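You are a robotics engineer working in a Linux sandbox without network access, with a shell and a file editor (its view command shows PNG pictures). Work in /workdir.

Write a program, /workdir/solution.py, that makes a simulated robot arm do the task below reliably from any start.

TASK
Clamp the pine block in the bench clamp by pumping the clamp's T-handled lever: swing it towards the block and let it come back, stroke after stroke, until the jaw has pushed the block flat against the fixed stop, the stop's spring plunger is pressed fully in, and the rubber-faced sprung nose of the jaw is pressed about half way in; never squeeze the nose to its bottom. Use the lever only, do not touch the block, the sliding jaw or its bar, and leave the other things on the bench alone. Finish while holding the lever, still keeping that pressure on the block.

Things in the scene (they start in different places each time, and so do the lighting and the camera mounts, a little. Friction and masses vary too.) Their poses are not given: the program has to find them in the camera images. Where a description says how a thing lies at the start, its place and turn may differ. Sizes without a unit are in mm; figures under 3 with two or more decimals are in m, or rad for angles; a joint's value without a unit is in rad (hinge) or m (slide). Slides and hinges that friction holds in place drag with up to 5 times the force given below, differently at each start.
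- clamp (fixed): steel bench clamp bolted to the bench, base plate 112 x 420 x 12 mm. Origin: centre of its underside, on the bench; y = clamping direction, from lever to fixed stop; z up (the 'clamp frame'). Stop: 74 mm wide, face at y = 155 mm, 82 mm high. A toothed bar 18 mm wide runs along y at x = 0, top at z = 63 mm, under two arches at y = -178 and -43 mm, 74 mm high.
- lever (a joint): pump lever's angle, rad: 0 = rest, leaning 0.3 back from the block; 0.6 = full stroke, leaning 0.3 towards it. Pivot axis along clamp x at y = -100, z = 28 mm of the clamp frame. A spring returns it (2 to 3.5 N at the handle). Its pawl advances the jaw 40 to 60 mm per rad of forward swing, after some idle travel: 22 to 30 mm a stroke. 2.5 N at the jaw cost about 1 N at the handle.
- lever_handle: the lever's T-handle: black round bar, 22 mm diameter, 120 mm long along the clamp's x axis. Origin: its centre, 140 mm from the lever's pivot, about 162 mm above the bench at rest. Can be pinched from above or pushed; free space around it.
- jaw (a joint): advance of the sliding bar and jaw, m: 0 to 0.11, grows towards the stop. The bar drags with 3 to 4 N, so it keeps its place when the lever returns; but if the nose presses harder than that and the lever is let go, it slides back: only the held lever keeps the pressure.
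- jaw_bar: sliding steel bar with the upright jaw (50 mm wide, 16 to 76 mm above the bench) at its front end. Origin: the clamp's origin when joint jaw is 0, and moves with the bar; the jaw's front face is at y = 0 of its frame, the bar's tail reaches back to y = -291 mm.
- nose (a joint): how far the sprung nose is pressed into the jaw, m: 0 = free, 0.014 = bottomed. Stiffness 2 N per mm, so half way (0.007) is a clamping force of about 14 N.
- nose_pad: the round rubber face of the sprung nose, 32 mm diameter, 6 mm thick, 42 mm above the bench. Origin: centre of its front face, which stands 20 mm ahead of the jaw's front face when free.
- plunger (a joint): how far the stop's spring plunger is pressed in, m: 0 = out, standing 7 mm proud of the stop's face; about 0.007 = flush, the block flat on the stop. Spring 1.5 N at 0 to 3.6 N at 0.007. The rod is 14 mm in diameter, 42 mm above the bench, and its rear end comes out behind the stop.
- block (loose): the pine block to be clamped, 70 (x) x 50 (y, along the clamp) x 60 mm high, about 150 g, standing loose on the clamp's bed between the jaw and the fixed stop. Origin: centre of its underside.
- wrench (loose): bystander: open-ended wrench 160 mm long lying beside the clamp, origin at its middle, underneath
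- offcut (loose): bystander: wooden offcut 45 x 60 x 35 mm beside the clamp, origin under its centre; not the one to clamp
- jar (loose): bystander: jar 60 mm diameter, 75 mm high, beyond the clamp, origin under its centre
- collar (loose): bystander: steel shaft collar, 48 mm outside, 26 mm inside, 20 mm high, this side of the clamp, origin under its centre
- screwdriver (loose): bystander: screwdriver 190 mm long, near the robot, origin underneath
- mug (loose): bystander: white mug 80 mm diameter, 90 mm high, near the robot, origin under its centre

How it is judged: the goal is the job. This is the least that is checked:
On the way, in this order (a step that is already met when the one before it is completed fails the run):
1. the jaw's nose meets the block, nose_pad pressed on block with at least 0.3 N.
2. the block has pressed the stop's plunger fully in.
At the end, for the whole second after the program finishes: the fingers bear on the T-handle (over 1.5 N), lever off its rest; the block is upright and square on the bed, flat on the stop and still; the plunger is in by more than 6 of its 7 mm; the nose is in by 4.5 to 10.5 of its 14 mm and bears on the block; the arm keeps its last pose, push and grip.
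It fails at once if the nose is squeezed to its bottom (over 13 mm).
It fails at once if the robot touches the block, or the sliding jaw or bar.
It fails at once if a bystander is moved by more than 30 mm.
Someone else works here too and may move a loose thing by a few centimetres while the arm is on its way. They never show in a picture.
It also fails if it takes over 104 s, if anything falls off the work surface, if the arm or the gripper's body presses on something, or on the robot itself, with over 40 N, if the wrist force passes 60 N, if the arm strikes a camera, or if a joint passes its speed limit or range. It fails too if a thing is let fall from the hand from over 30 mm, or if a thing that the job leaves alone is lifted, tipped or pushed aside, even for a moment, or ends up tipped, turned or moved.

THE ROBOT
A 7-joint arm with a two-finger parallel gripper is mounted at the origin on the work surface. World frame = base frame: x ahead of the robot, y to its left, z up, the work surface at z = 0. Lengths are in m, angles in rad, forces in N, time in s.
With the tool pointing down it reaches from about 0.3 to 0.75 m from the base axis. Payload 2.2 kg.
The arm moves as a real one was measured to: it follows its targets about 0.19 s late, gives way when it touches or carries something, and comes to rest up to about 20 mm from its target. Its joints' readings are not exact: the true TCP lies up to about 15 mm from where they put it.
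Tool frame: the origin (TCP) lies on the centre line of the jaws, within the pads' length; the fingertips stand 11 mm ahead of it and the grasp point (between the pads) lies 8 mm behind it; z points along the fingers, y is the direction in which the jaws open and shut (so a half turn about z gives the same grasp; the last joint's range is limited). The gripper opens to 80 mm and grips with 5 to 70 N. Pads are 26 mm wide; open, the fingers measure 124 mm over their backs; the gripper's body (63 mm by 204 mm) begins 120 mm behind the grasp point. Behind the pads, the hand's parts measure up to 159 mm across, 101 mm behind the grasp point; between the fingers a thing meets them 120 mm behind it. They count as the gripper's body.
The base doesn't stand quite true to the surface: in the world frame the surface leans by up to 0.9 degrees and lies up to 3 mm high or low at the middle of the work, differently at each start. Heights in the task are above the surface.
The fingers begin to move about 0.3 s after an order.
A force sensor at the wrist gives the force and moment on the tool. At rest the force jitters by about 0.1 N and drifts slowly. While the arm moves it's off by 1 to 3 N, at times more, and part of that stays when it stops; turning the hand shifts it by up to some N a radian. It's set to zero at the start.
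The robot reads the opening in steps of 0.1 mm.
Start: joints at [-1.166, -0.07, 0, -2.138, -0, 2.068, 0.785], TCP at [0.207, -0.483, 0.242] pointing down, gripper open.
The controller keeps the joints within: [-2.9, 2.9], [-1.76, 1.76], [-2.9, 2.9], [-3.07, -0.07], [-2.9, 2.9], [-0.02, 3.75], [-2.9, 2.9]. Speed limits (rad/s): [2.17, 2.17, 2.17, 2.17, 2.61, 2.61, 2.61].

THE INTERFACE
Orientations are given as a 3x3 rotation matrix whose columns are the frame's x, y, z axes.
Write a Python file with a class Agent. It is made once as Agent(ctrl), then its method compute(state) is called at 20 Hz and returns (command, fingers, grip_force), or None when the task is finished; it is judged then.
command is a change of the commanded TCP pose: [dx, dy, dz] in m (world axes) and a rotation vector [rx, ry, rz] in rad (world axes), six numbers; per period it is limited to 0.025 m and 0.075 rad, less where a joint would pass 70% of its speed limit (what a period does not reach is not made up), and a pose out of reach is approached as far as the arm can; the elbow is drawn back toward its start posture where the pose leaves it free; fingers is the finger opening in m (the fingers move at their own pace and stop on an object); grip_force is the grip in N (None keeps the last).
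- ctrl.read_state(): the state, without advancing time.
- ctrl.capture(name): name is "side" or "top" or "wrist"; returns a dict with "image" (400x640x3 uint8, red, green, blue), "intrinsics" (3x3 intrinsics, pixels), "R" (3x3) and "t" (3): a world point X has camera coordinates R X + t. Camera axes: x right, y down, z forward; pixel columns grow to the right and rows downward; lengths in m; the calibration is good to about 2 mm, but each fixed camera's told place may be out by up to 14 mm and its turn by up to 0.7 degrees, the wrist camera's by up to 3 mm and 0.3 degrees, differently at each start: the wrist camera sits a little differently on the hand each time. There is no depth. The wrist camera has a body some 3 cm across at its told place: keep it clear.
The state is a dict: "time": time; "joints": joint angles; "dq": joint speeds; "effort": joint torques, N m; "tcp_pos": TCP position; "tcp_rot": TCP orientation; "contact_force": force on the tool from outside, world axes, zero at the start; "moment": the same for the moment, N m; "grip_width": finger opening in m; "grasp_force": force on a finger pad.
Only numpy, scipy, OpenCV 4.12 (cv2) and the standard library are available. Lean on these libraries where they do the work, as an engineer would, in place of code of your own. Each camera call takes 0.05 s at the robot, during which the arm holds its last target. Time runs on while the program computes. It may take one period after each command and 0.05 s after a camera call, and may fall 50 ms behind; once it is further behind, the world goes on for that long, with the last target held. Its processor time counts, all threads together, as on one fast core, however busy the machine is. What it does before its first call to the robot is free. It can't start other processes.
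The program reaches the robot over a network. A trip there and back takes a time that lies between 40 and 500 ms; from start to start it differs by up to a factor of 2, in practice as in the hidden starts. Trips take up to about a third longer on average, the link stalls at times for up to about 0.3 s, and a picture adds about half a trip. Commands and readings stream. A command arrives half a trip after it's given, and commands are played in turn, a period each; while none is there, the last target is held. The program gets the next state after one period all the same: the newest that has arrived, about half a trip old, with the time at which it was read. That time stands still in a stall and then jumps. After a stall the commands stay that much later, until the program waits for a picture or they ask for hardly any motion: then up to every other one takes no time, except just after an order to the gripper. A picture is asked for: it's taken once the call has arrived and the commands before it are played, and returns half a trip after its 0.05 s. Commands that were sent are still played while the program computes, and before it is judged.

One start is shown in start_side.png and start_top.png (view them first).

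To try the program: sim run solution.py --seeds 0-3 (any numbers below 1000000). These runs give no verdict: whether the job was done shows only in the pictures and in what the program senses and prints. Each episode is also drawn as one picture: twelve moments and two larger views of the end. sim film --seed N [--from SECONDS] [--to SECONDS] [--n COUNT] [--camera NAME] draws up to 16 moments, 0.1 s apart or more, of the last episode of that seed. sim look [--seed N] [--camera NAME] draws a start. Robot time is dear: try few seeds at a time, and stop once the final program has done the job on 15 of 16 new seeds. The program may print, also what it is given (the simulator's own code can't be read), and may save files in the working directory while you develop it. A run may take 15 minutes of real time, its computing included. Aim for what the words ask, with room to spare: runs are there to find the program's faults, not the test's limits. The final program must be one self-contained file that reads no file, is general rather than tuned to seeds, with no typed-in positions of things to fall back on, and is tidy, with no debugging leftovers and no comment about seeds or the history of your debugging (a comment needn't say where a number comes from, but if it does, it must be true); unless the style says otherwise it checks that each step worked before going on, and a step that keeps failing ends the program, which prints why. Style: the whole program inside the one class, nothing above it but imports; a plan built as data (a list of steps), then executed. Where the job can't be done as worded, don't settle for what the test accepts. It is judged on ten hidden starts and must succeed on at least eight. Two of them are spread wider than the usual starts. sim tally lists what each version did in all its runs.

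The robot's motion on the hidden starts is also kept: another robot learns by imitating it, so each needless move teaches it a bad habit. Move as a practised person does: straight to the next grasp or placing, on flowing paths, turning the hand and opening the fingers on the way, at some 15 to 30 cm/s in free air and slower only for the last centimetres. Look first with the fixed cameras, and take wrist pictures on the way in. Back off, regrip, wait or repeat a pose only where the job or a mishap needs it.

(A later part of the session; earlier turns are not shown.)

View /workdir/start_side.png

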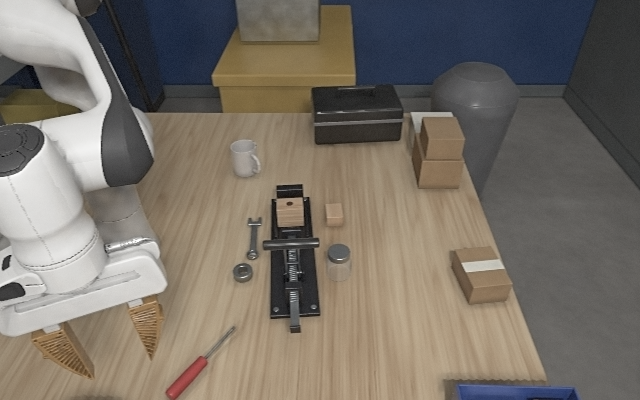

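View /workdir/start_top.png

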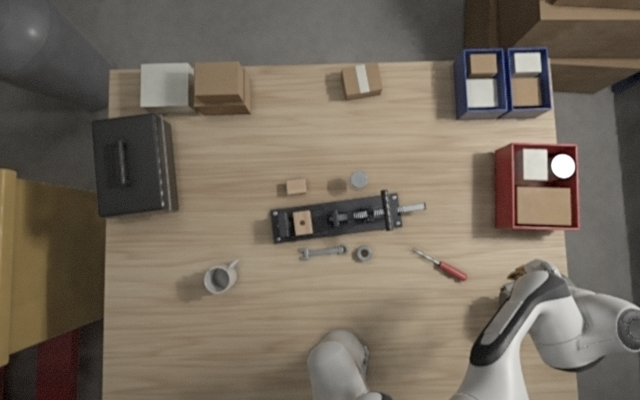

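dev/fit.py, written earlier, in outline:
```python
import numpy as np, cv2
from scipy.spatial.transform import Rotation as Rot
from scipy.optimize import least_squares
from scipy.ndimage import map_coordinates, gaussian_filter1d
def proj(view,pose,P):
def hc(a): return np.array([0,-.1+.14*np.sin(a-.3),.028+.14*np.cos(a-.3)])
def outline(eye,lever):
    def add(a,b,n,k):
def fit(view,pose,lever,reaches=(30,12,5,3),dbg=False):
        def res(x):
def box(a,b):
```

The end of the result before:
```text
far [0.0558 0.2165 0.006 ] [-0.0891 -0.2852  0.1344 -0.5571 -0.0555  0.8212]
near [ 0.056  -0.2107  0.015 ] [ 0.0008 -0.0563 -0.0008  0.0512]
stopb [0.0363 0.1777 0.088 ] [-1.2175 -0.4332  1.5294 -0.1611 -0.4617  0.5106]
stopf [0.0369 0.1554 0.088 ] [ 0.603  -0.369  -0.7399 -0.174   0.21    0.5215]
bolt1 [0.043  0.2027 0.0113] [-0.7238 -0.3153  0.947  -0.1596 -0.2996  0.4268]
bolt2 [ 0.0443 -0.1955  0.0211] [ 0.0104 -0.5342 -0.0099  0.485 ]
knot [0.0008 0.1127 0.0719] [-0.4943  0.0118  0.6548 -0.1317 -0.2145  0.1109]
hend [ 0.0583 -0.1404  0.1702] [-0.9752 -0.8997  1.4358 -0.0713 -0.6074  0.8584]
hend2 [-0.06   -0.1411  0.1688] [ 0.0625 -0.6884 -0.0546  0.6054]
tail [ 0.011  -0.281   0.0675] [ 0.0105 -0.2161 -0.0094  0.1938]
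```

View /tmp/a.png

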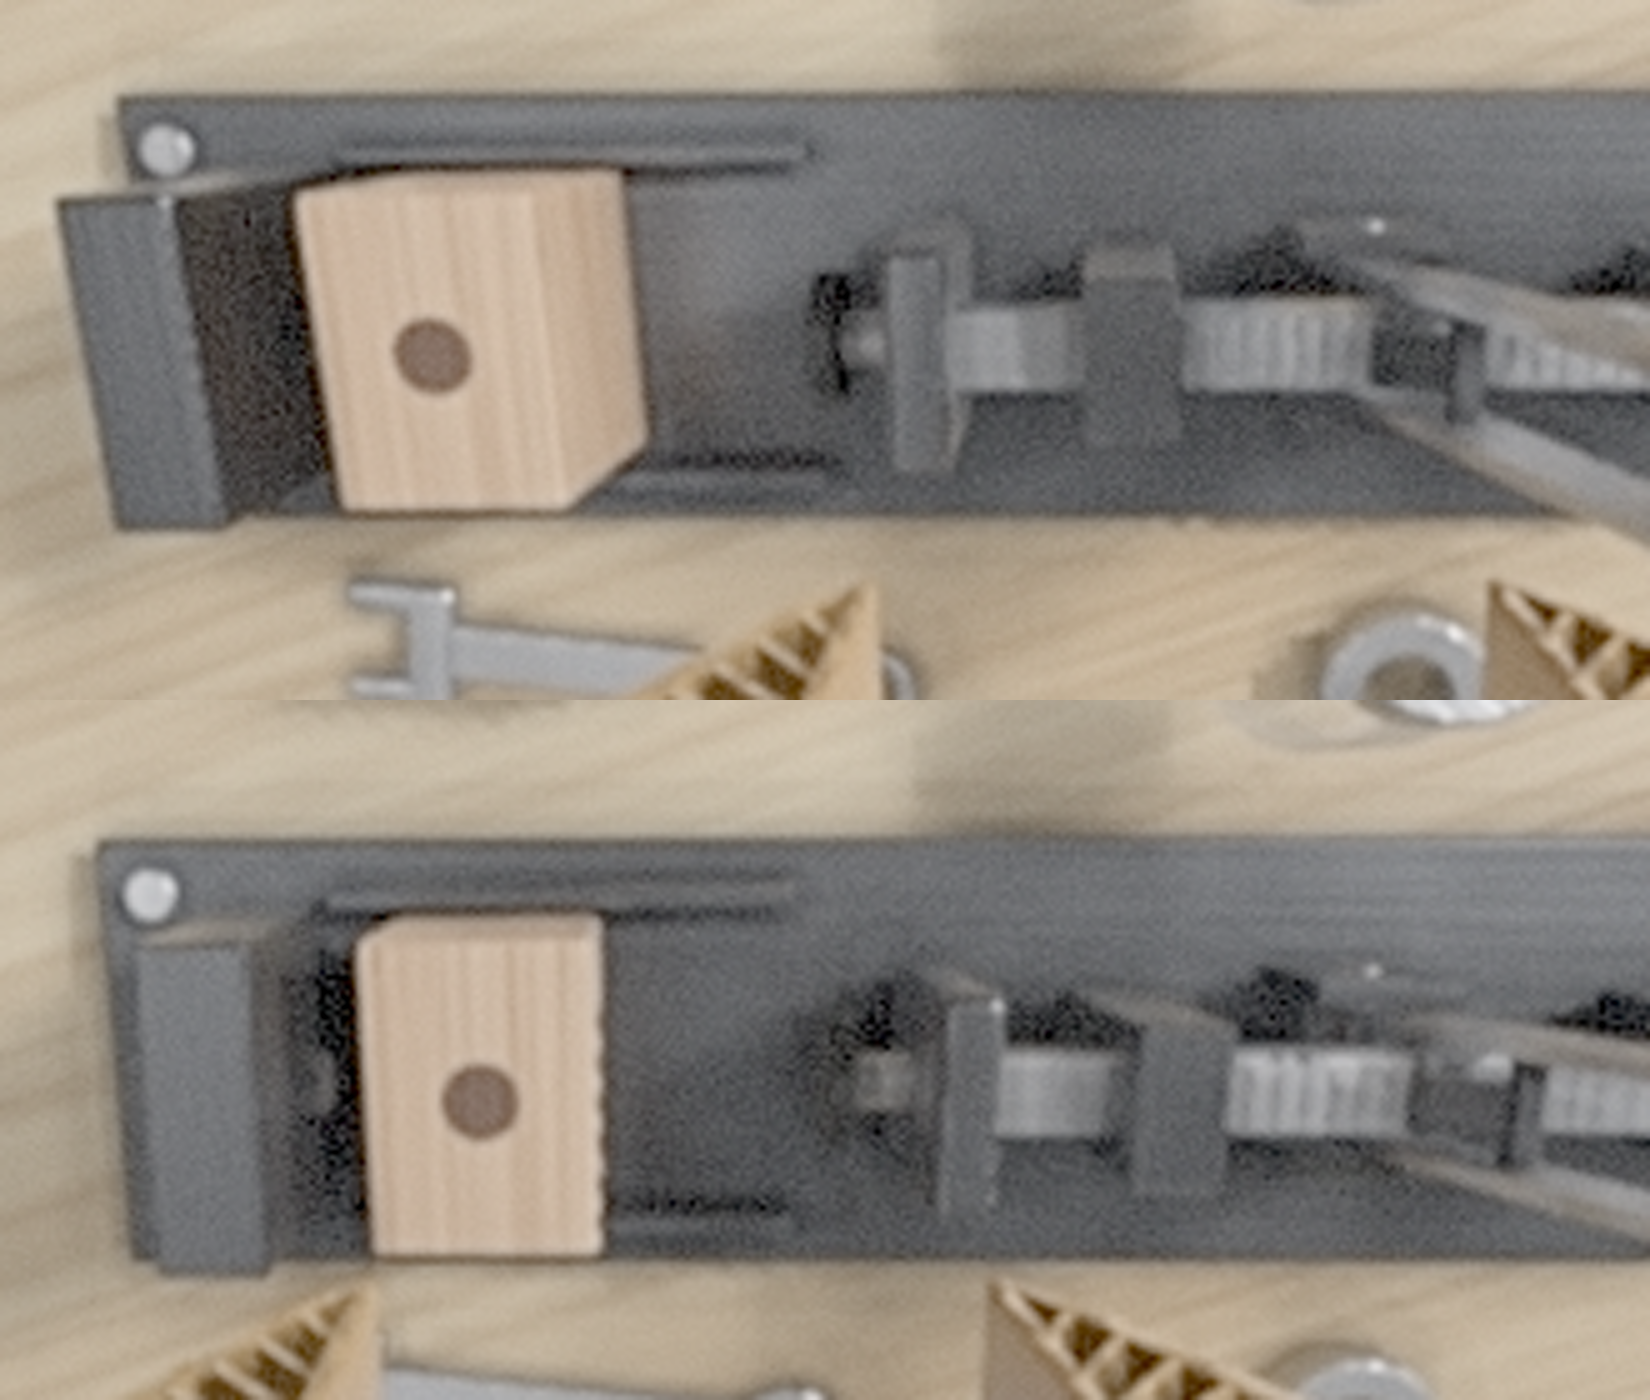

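```bash
cd /workdir; cat > dev/t2.py <<'E'
import sys;sys.path.insert(0,'dev')
from fit import *
import pickle,glob
np.set_printoptions(precision=4,suppress=True,linewidth=200)
log,V=pickle.load(open(sorted(glob.glob('dev/p1_*'))[-1],'rb'))
K=V[2]['intrinsics'];f=K[0,0];c=K[:2,2]
def hp(v):
    g=v['image'].astype(np.float32).mean(2);return (cv2.GaussianBlur(g,(0,0),1.)-cv2.GaussianBlur(g,(0,0),5))/cv2.GaussianBlur(g,(0,0),5)
def mask(v):
    im=cv2.GaussianBlur(v['image'].astype(np.float32),(0,0),1)
    m=(im[...,0]>125)&(im[...,1]/im[...,0]>.84)&(im[...,2]/im[...,0]<.8)&(im[...,2]/im[...,0]>.6)
    return cv2.erode(m.astype(np.uint8),np.ones((21,21)),borderValue=0)
for a,b in((2,3),(3,4),(2,5),(2,4)):
    A,B=hp(V[a]),hp(V[b]);mA,mB=mask(V[a]),mask(V[b])
    yy,xx=np.nonzero(mA);u=np.c_[xx,yy][::5].astype(float)
    Hs=[np.c_[v['R'][:,:2],v['t']] for v in(V[a],V[b])];H=Hs[1]@np.linalg.inv(Hs[0]);H/=H[2,2]
    def W(x,u):
        p=(u-c)/f;p=p*(1+x[8]*(p*p).sum(1,keepdims=True));q=np.c_[p,np.ones(len(p))]@(H+np.r_[x[:8],0].reshape(3,3)).T;q=q[:,:2]/q[:,2:];r=q
        for _ in range(6): r=q/(1+x[8]*(r*r).sum(1,keepdims=True))
        return r*f+c
    q=W(np.zeros(9),u);u=u[map_coordinates(mB,q.T[::-1],order=0)>0]
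    x=np.zeros(9)
    for s in(3,1.5,.01):
        A2,B2=cv2.GaussianBlur(A,(0,0),s),cv2.GaussianBlur(B,(0,0),s);a0=map_coordinates(A2,u.T[::-1],order=1)
        r=least_squares(lambda x:map_coordinates(B2,W(x,u).T[::-1],order=1)-a0,x,loss='soft_l1',f_scale=.005,diff_step=None,x_scale=.01);x=r.x
    print(a,b,len(u),x,r.fun.std(),a0.std())
E
python dev/t2.py
```

```text
2 3 13710 [ 0.0059 -0.0034 -0.002  -0.002   0.0042 -0.0012  0.0035  0.0037 -0.0079] 0.005436222 0.017868018
3 4 12300 [ 0.0045 -0.0088  0.0039 -0.0005  0.0052 -0.0023 -0.0017  0.0042  0.0058] 0.005270304 0.016565075
2 5 9750 [ 0.0065  0.0041 -0.0043 -0.0044  0.0031 -0.0006  0.0014  0.0021  0.0053] 0.0049978523 0.018753892
2 4 8813 [ 0.0073 -0.0074  0.0099 -0.0014  0.0154 -0.0039 -0.0216  0.0098  0.0262] 0.006488797 0.016411306
```

```bash
cd /workdir; cat > dev/t3.py <<'E'
import sys;sys.path.insert(0,'dev')
from fit import *
import pickle,glob
np.set_printoptions(precision=4,suppress=True,linewidth=200)
log,V=pickle.load(open(sorted(glob.glob('dev/p1_*'))[-1],'rb'));V=V[2:]
names='ynear yfar stopb stopz stopw hy hz hl tail tailz platew'.split()
m0=np.array([-.21,.212,.177,.085,.037,-.1414,.1617,.06,-.281,.066,.056])
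def model(m,eye):
    yn,yf,sb,sz,sw,hy,hz,hl,tl,tz,pw=m
    P=[];N=[]
    def add(a,b,n,k):
        P.append(np.linspace(a,b,k));N.append(np.tile(n,(k,1)))
    for s in (-1,1):
        z=0 if s*eye[0]>.056 else .012
        add([s*pw,-.2,z],[s*pw,.15,z],[s,0,0],30)
        add([s*.025,yn,.012],[s*.05,yn,.012],[0,-1,0],6)
        c=np.array([0,hy,hz]); d=(eye-c)*[0,1,1]; L=np.linalg.norm(d); d/=L
        n=s*np.cross([1,0,0],d)*np.sqrt(1-(.011/L)**2)+d*.011/L
        add(c+.011*n+[-.055,0,0],c+.011*n+[.055,0,0],n,24)
        add([s*sw,.158,sz],[s*sw,sb-.003,sz],[s,0,0],5)
    add(c+.011*d+[-hl,0,0],c+.011*d+[-hl,0.001,0],[-1,0,0],3)
    add([.04,yf,.012],[.052,yf,.012],[0,1,0],6)
    add([-.033,sb,sz],[.033,sb,sz],[0,1,0],12)
    add([-.007,tl,tz],[.007,tl,tz],[0,-1,0],6)
    return np.vstack(P),np.vstack(N).astype(float)
R0,o0=Rot.from_euler('z',-.3665+.015).as_matrix(),np.array([.582,-.048,0.002])
x=np.zeros(6+len(m0)+6*len(V));nm=len(m0)
def mk(x,i):
    d=x[6+nm+6*i:][:6]
    return Rot.from_rotvec(x[3:6]).as_matrix()@R0@Rot.from_rotvec(d[3:]).as_matrix(),o0+x[:3]+d[:3]
for reach in(8,5,3,2):
    D=[]
    for j,view in enumerate(V):
        ch=cv2.GaussianBlur(view['image'][...,0].astype(np.float32),(0,0),.5)
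        R,o=mk(x,j); eye=R.T@(-view['R'].T@view['t']-o)
        P,N=model(m0+x[6:6+nm],eye)
        u=proj(view,(R,o),P); n=proj(view,(R,o),P+1e-3*N)-u; n/=np.linalg.norm(n,axis=1)[:,None]
        s=np.arange(-reach-3,reach+3.01,.125)
        q=u[:,None]+s[None,:,None]*n[:,None]
        pr=map_coordinates(ch,[q[...,1],q[...,0]],order=3,mode='nearest')
        g=gaussian_filter1d(pr,3,axis=1,order=1)*8
        k=g[:,24:-24].argmax(1)+24; i=np.arange(len(k))
        ok=(g[i,k]>15)&(pr[i,k-24]<90)&(pr[i,k+24]>90)
        D.append((eye,q[i,k],n,ok))
    def res(x):
        return np.concatenate([((proj(V[j],mk(x,j),model(m0+x[6:6+nm],eye)[0])-e)*n).sum(1)[ok] for j,(eye,e,n,ok) in enumerate(D)]+[(x[6+nm:].reshape(-1,6)/([.002]*3+[.004]*3)).ravel(),x[6:6+nm]/.02,[(x[6]+x[7]+.002)/.0001,x[3]/.03,x[4]/.03]])
    r=least_squares(res,x,loss='cauchy',f_scale=.7,x_scale=.001);x=r.x
sd=np.sqrt(np.diag(np.linalg.inv(r.jac.T@r.jac)))*.3
print(x[:6],np.median(abs(r.fun)));print(x[6+nm:].reshape(-1,6))
for a,b,c in zip(names,m0+x[6:6+nm],sd[6:]):print(a,round(b*1e3,1),round(c*1e3,1))
cv2.imwrite('/tmp/a.png',np.vstack([draw(V[j],mk(x,j),.01,e=D[j][1][D[j][3]])[280:830] for j in range(4)]))
E
python dev/t3.py
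```

View /tmp/a.png

```text
[-0.0016  0.0104 -0.0287 -0.0132 -0.0163  0.0025] 0.20370011545674738
[[ 0.0008 -0.0002 -0.0039  0.0001 -0.0003 -0.0009]
 [-0.0003 -0.0054 -0.0002  0.0007 -0.0016  0.    ]
 [-0.0014 -0.0117  0.0038 -0.0016 -0.0001  0.0033]
 [ 0.0048  0.002   0.0002  0.0003  0.0029 -0.0006]]
ynear -226.5 0.6
yfar 226.5 0.6
stopb 200.5 0.6
stopz 81.3 0.7
stopw 40.4 0.2
hy -153.4 0.6
hz 175.6 0.8
hl 61.9 0.3
tail -302.8 1.0
tailz 70.7 1.5
platew 60.0 0.2
```

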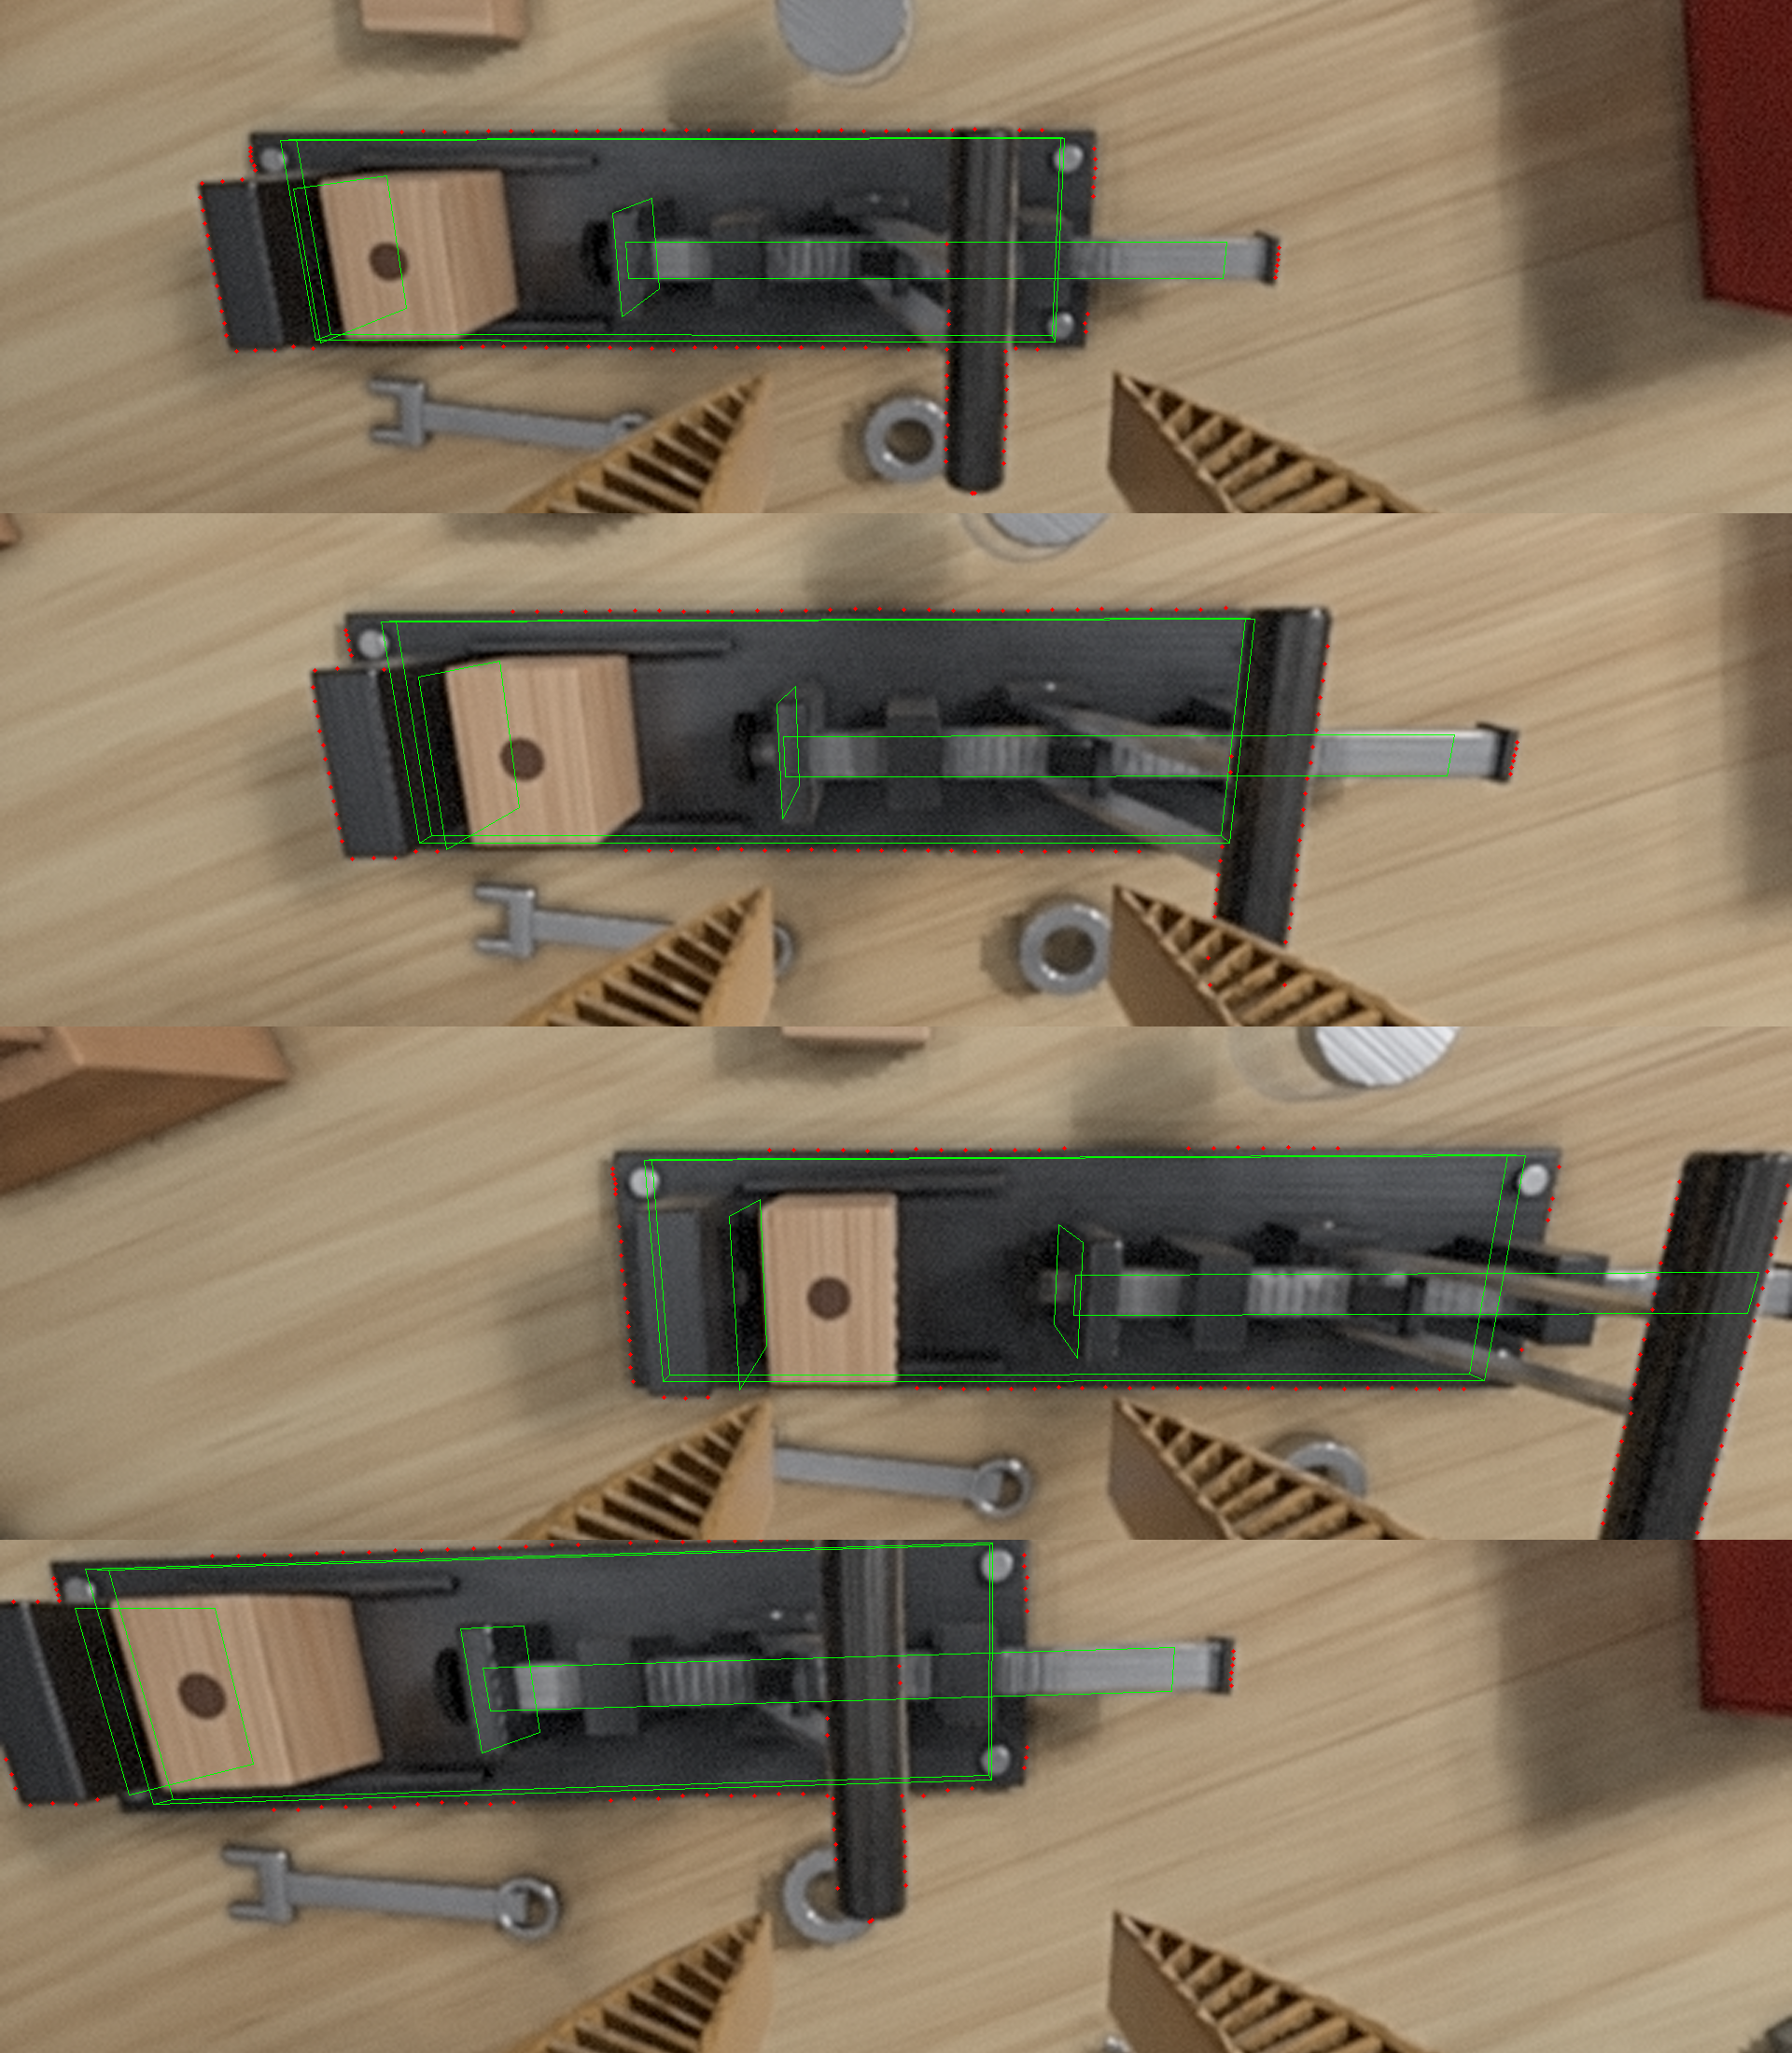

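```bash
cd /workdir; python - <<'E'
s=open('dev/t3.py').read()
s=s.replace("x[6:6+nm]/.02,","x[6:6+nm]/np.array([1e-5,1e-5,.02,.02,.02,.02,.02,.02,.02,.02,1e-5]),").replace("[(x[6]+x[7]+.002)/.0001,","[").replace(".212,",".21,")
s=s.replace("np.concatenate([((proj","np.concatenate([np.arcsinh(3*((proj").replace(".sum(1)[ok] for",".sum(1)[ok])/3 for").replace("loss='cauchy',f_scale=.7,","").replace("[.002]*3+[.004]*3","[.01]*3+[.02]*3")
open('dev/t3.py','w').write(s)
E
python dev/t3.py
```

View /tmp/a.png

```text
[ 0.0008 -0.0004  0.0014  0.0048 -0.0226  0.0022] 0.21705501602869348
[[-0.0007 -0.0001 -0.0024 -0.0085 -0.0035 -0.0006]
 [-0.0003 -0.0006 -0.0021  0.0074 -0.0084 -0.0002]
 [ 0.0012 -0.0006  0.0058  0.0198 -0.0037 -0.0002]
 [-0.0003  0.0013 -0.0013 -0.0132  0.0069  0.0009]]
ynear -210.0 0.0
yfar 210.0 0.0
stopb 191.8 0.4
stopz 70.1 0.6
stopw 37.7 0.1
hy -141.5 0.4
hz 157.0 0.5
hl 61.0 0.4
tail -278.5 0.9
tailz 73.6 2.0
platew 56.0 0.0
```

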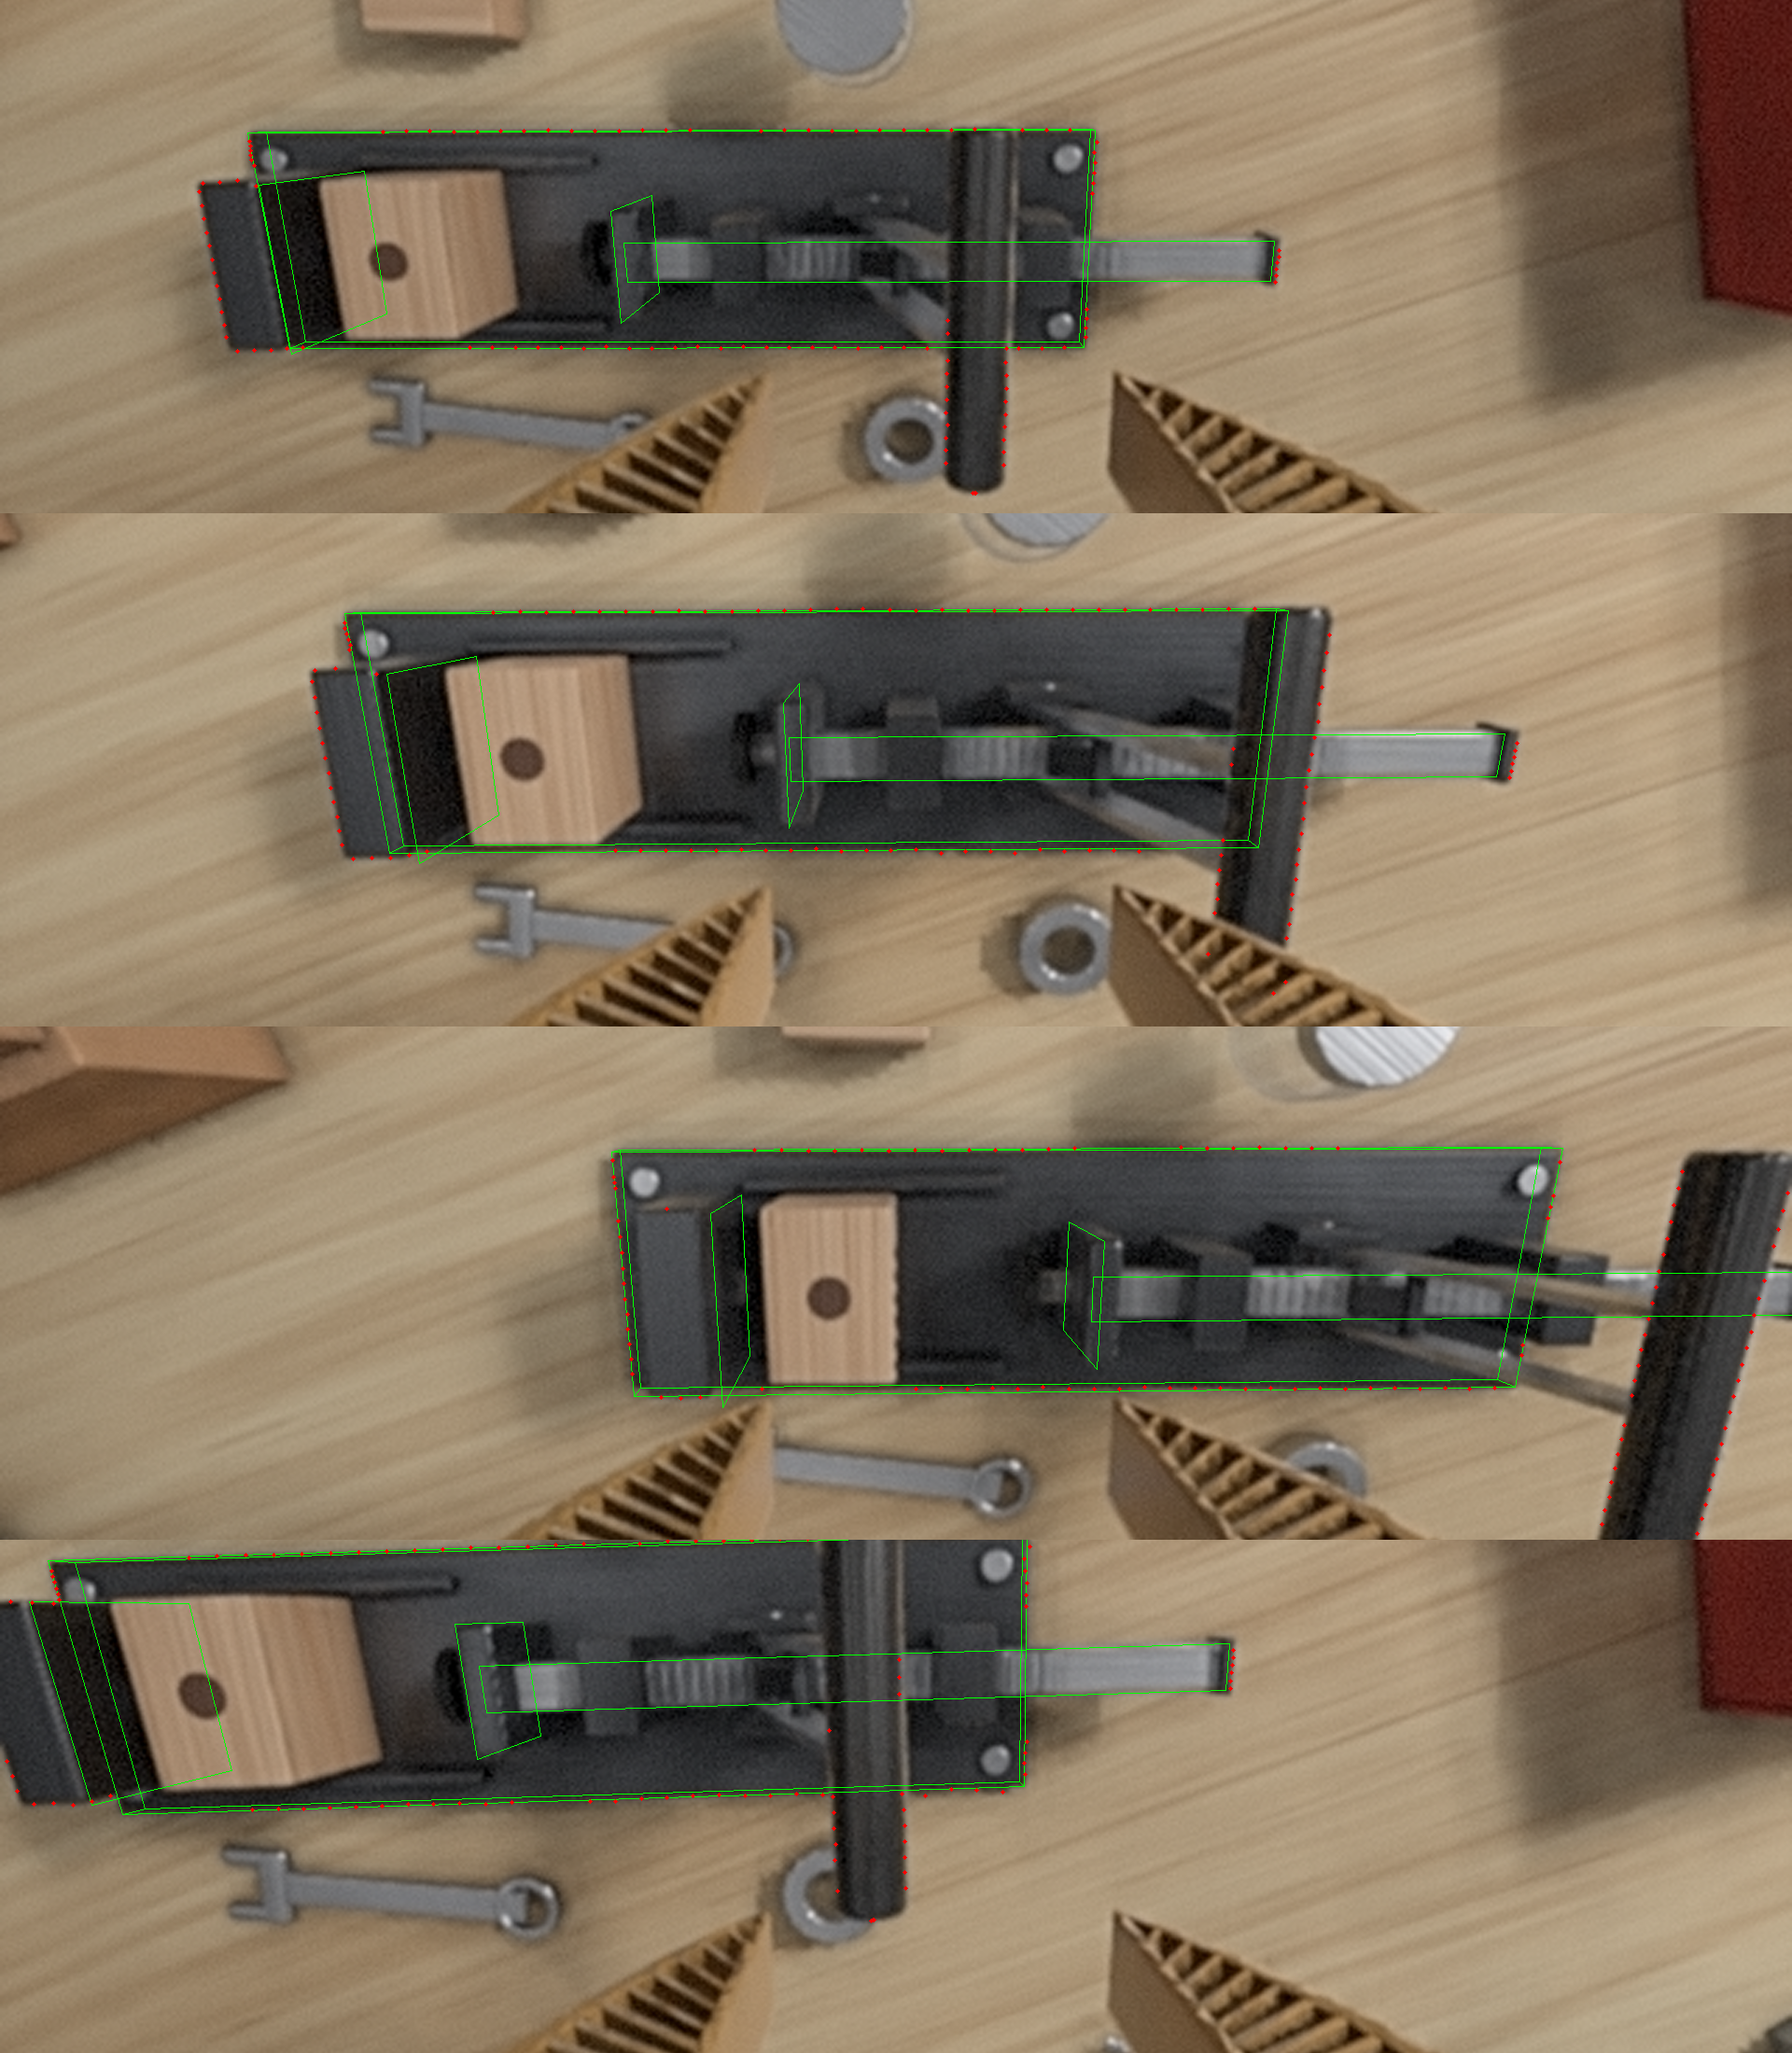

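```bash
cd /workdir; python - <<'E'
s=open('dev/t3.py').read()
s=s.replace("        D.append(","        if j==2: ok&=P[:,2]<.02+(P[:,2]>.12)\n        D.append(")
s=s.replace("cv2.imwrite('/tmp/a.png'","""def strip(v,pose,z,f=4):
    Y,X=np.meshgrid(np.arange(.22,-.3,-.001/f),np.arange(.045,-.045,-.001/f))
    u=proj(v,pose,np.stack([X,Y,0*X+z],-1)).astype(np.float32)
    im=cv2.remap((255*(v['image'][...,::-1]/255.)**.7).astype(np.uint8),u[...,0],u[...,1],cv2.INTER_CUBIC)
    for y in range(-300,220,10):
        c=(220-y)*f; cv2.line(im,(c,0),(c,25 if y%50==0 else 10),(0,255,0))
        if y%50==0: cv2.putText(im,str(y),(c,40),0,.5,(0,255,0))
    return im
cv2.imwrite('/tmp/b.png',np.vstack([strip(V[j],mk(x,j),.063) for j in range(4)]))
cv2.imwrite('/tmp/a.png'""")
open('dev/t3.py','w').write(s)
E
python dev/t3.py
```

View /tmp/b.png

```text
[ 0.0007 -0.0009  0.0021  0.0118 -0.0175  0.0016] 0.22056009108275454
[[-0.0006  0.0002 -0.0032 -0.0088 -0.003  -0.0014]
 [-0.     -0.0007 -0.0006  0.0039 -0.0006 -0.0017]
 [ 0.0009 -0.0011  0.0061  0.0271 -0.0079  0.0013]
 [-0.0002  0.0017 -0.0023 -0.0146  0.006   0.0018]]
ynear -210.0 0.0
yfar 210.0 0.0
stopb 185.3 0.7
stopz 77.8 0.8
stopw 37.0 0.1
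hy -140.7 0.4
hz 155.6 0.5
hl 62.9 0.4
tail -281.1 0.8
tailz 67.7 1.8
platew 56.0 0.0
```

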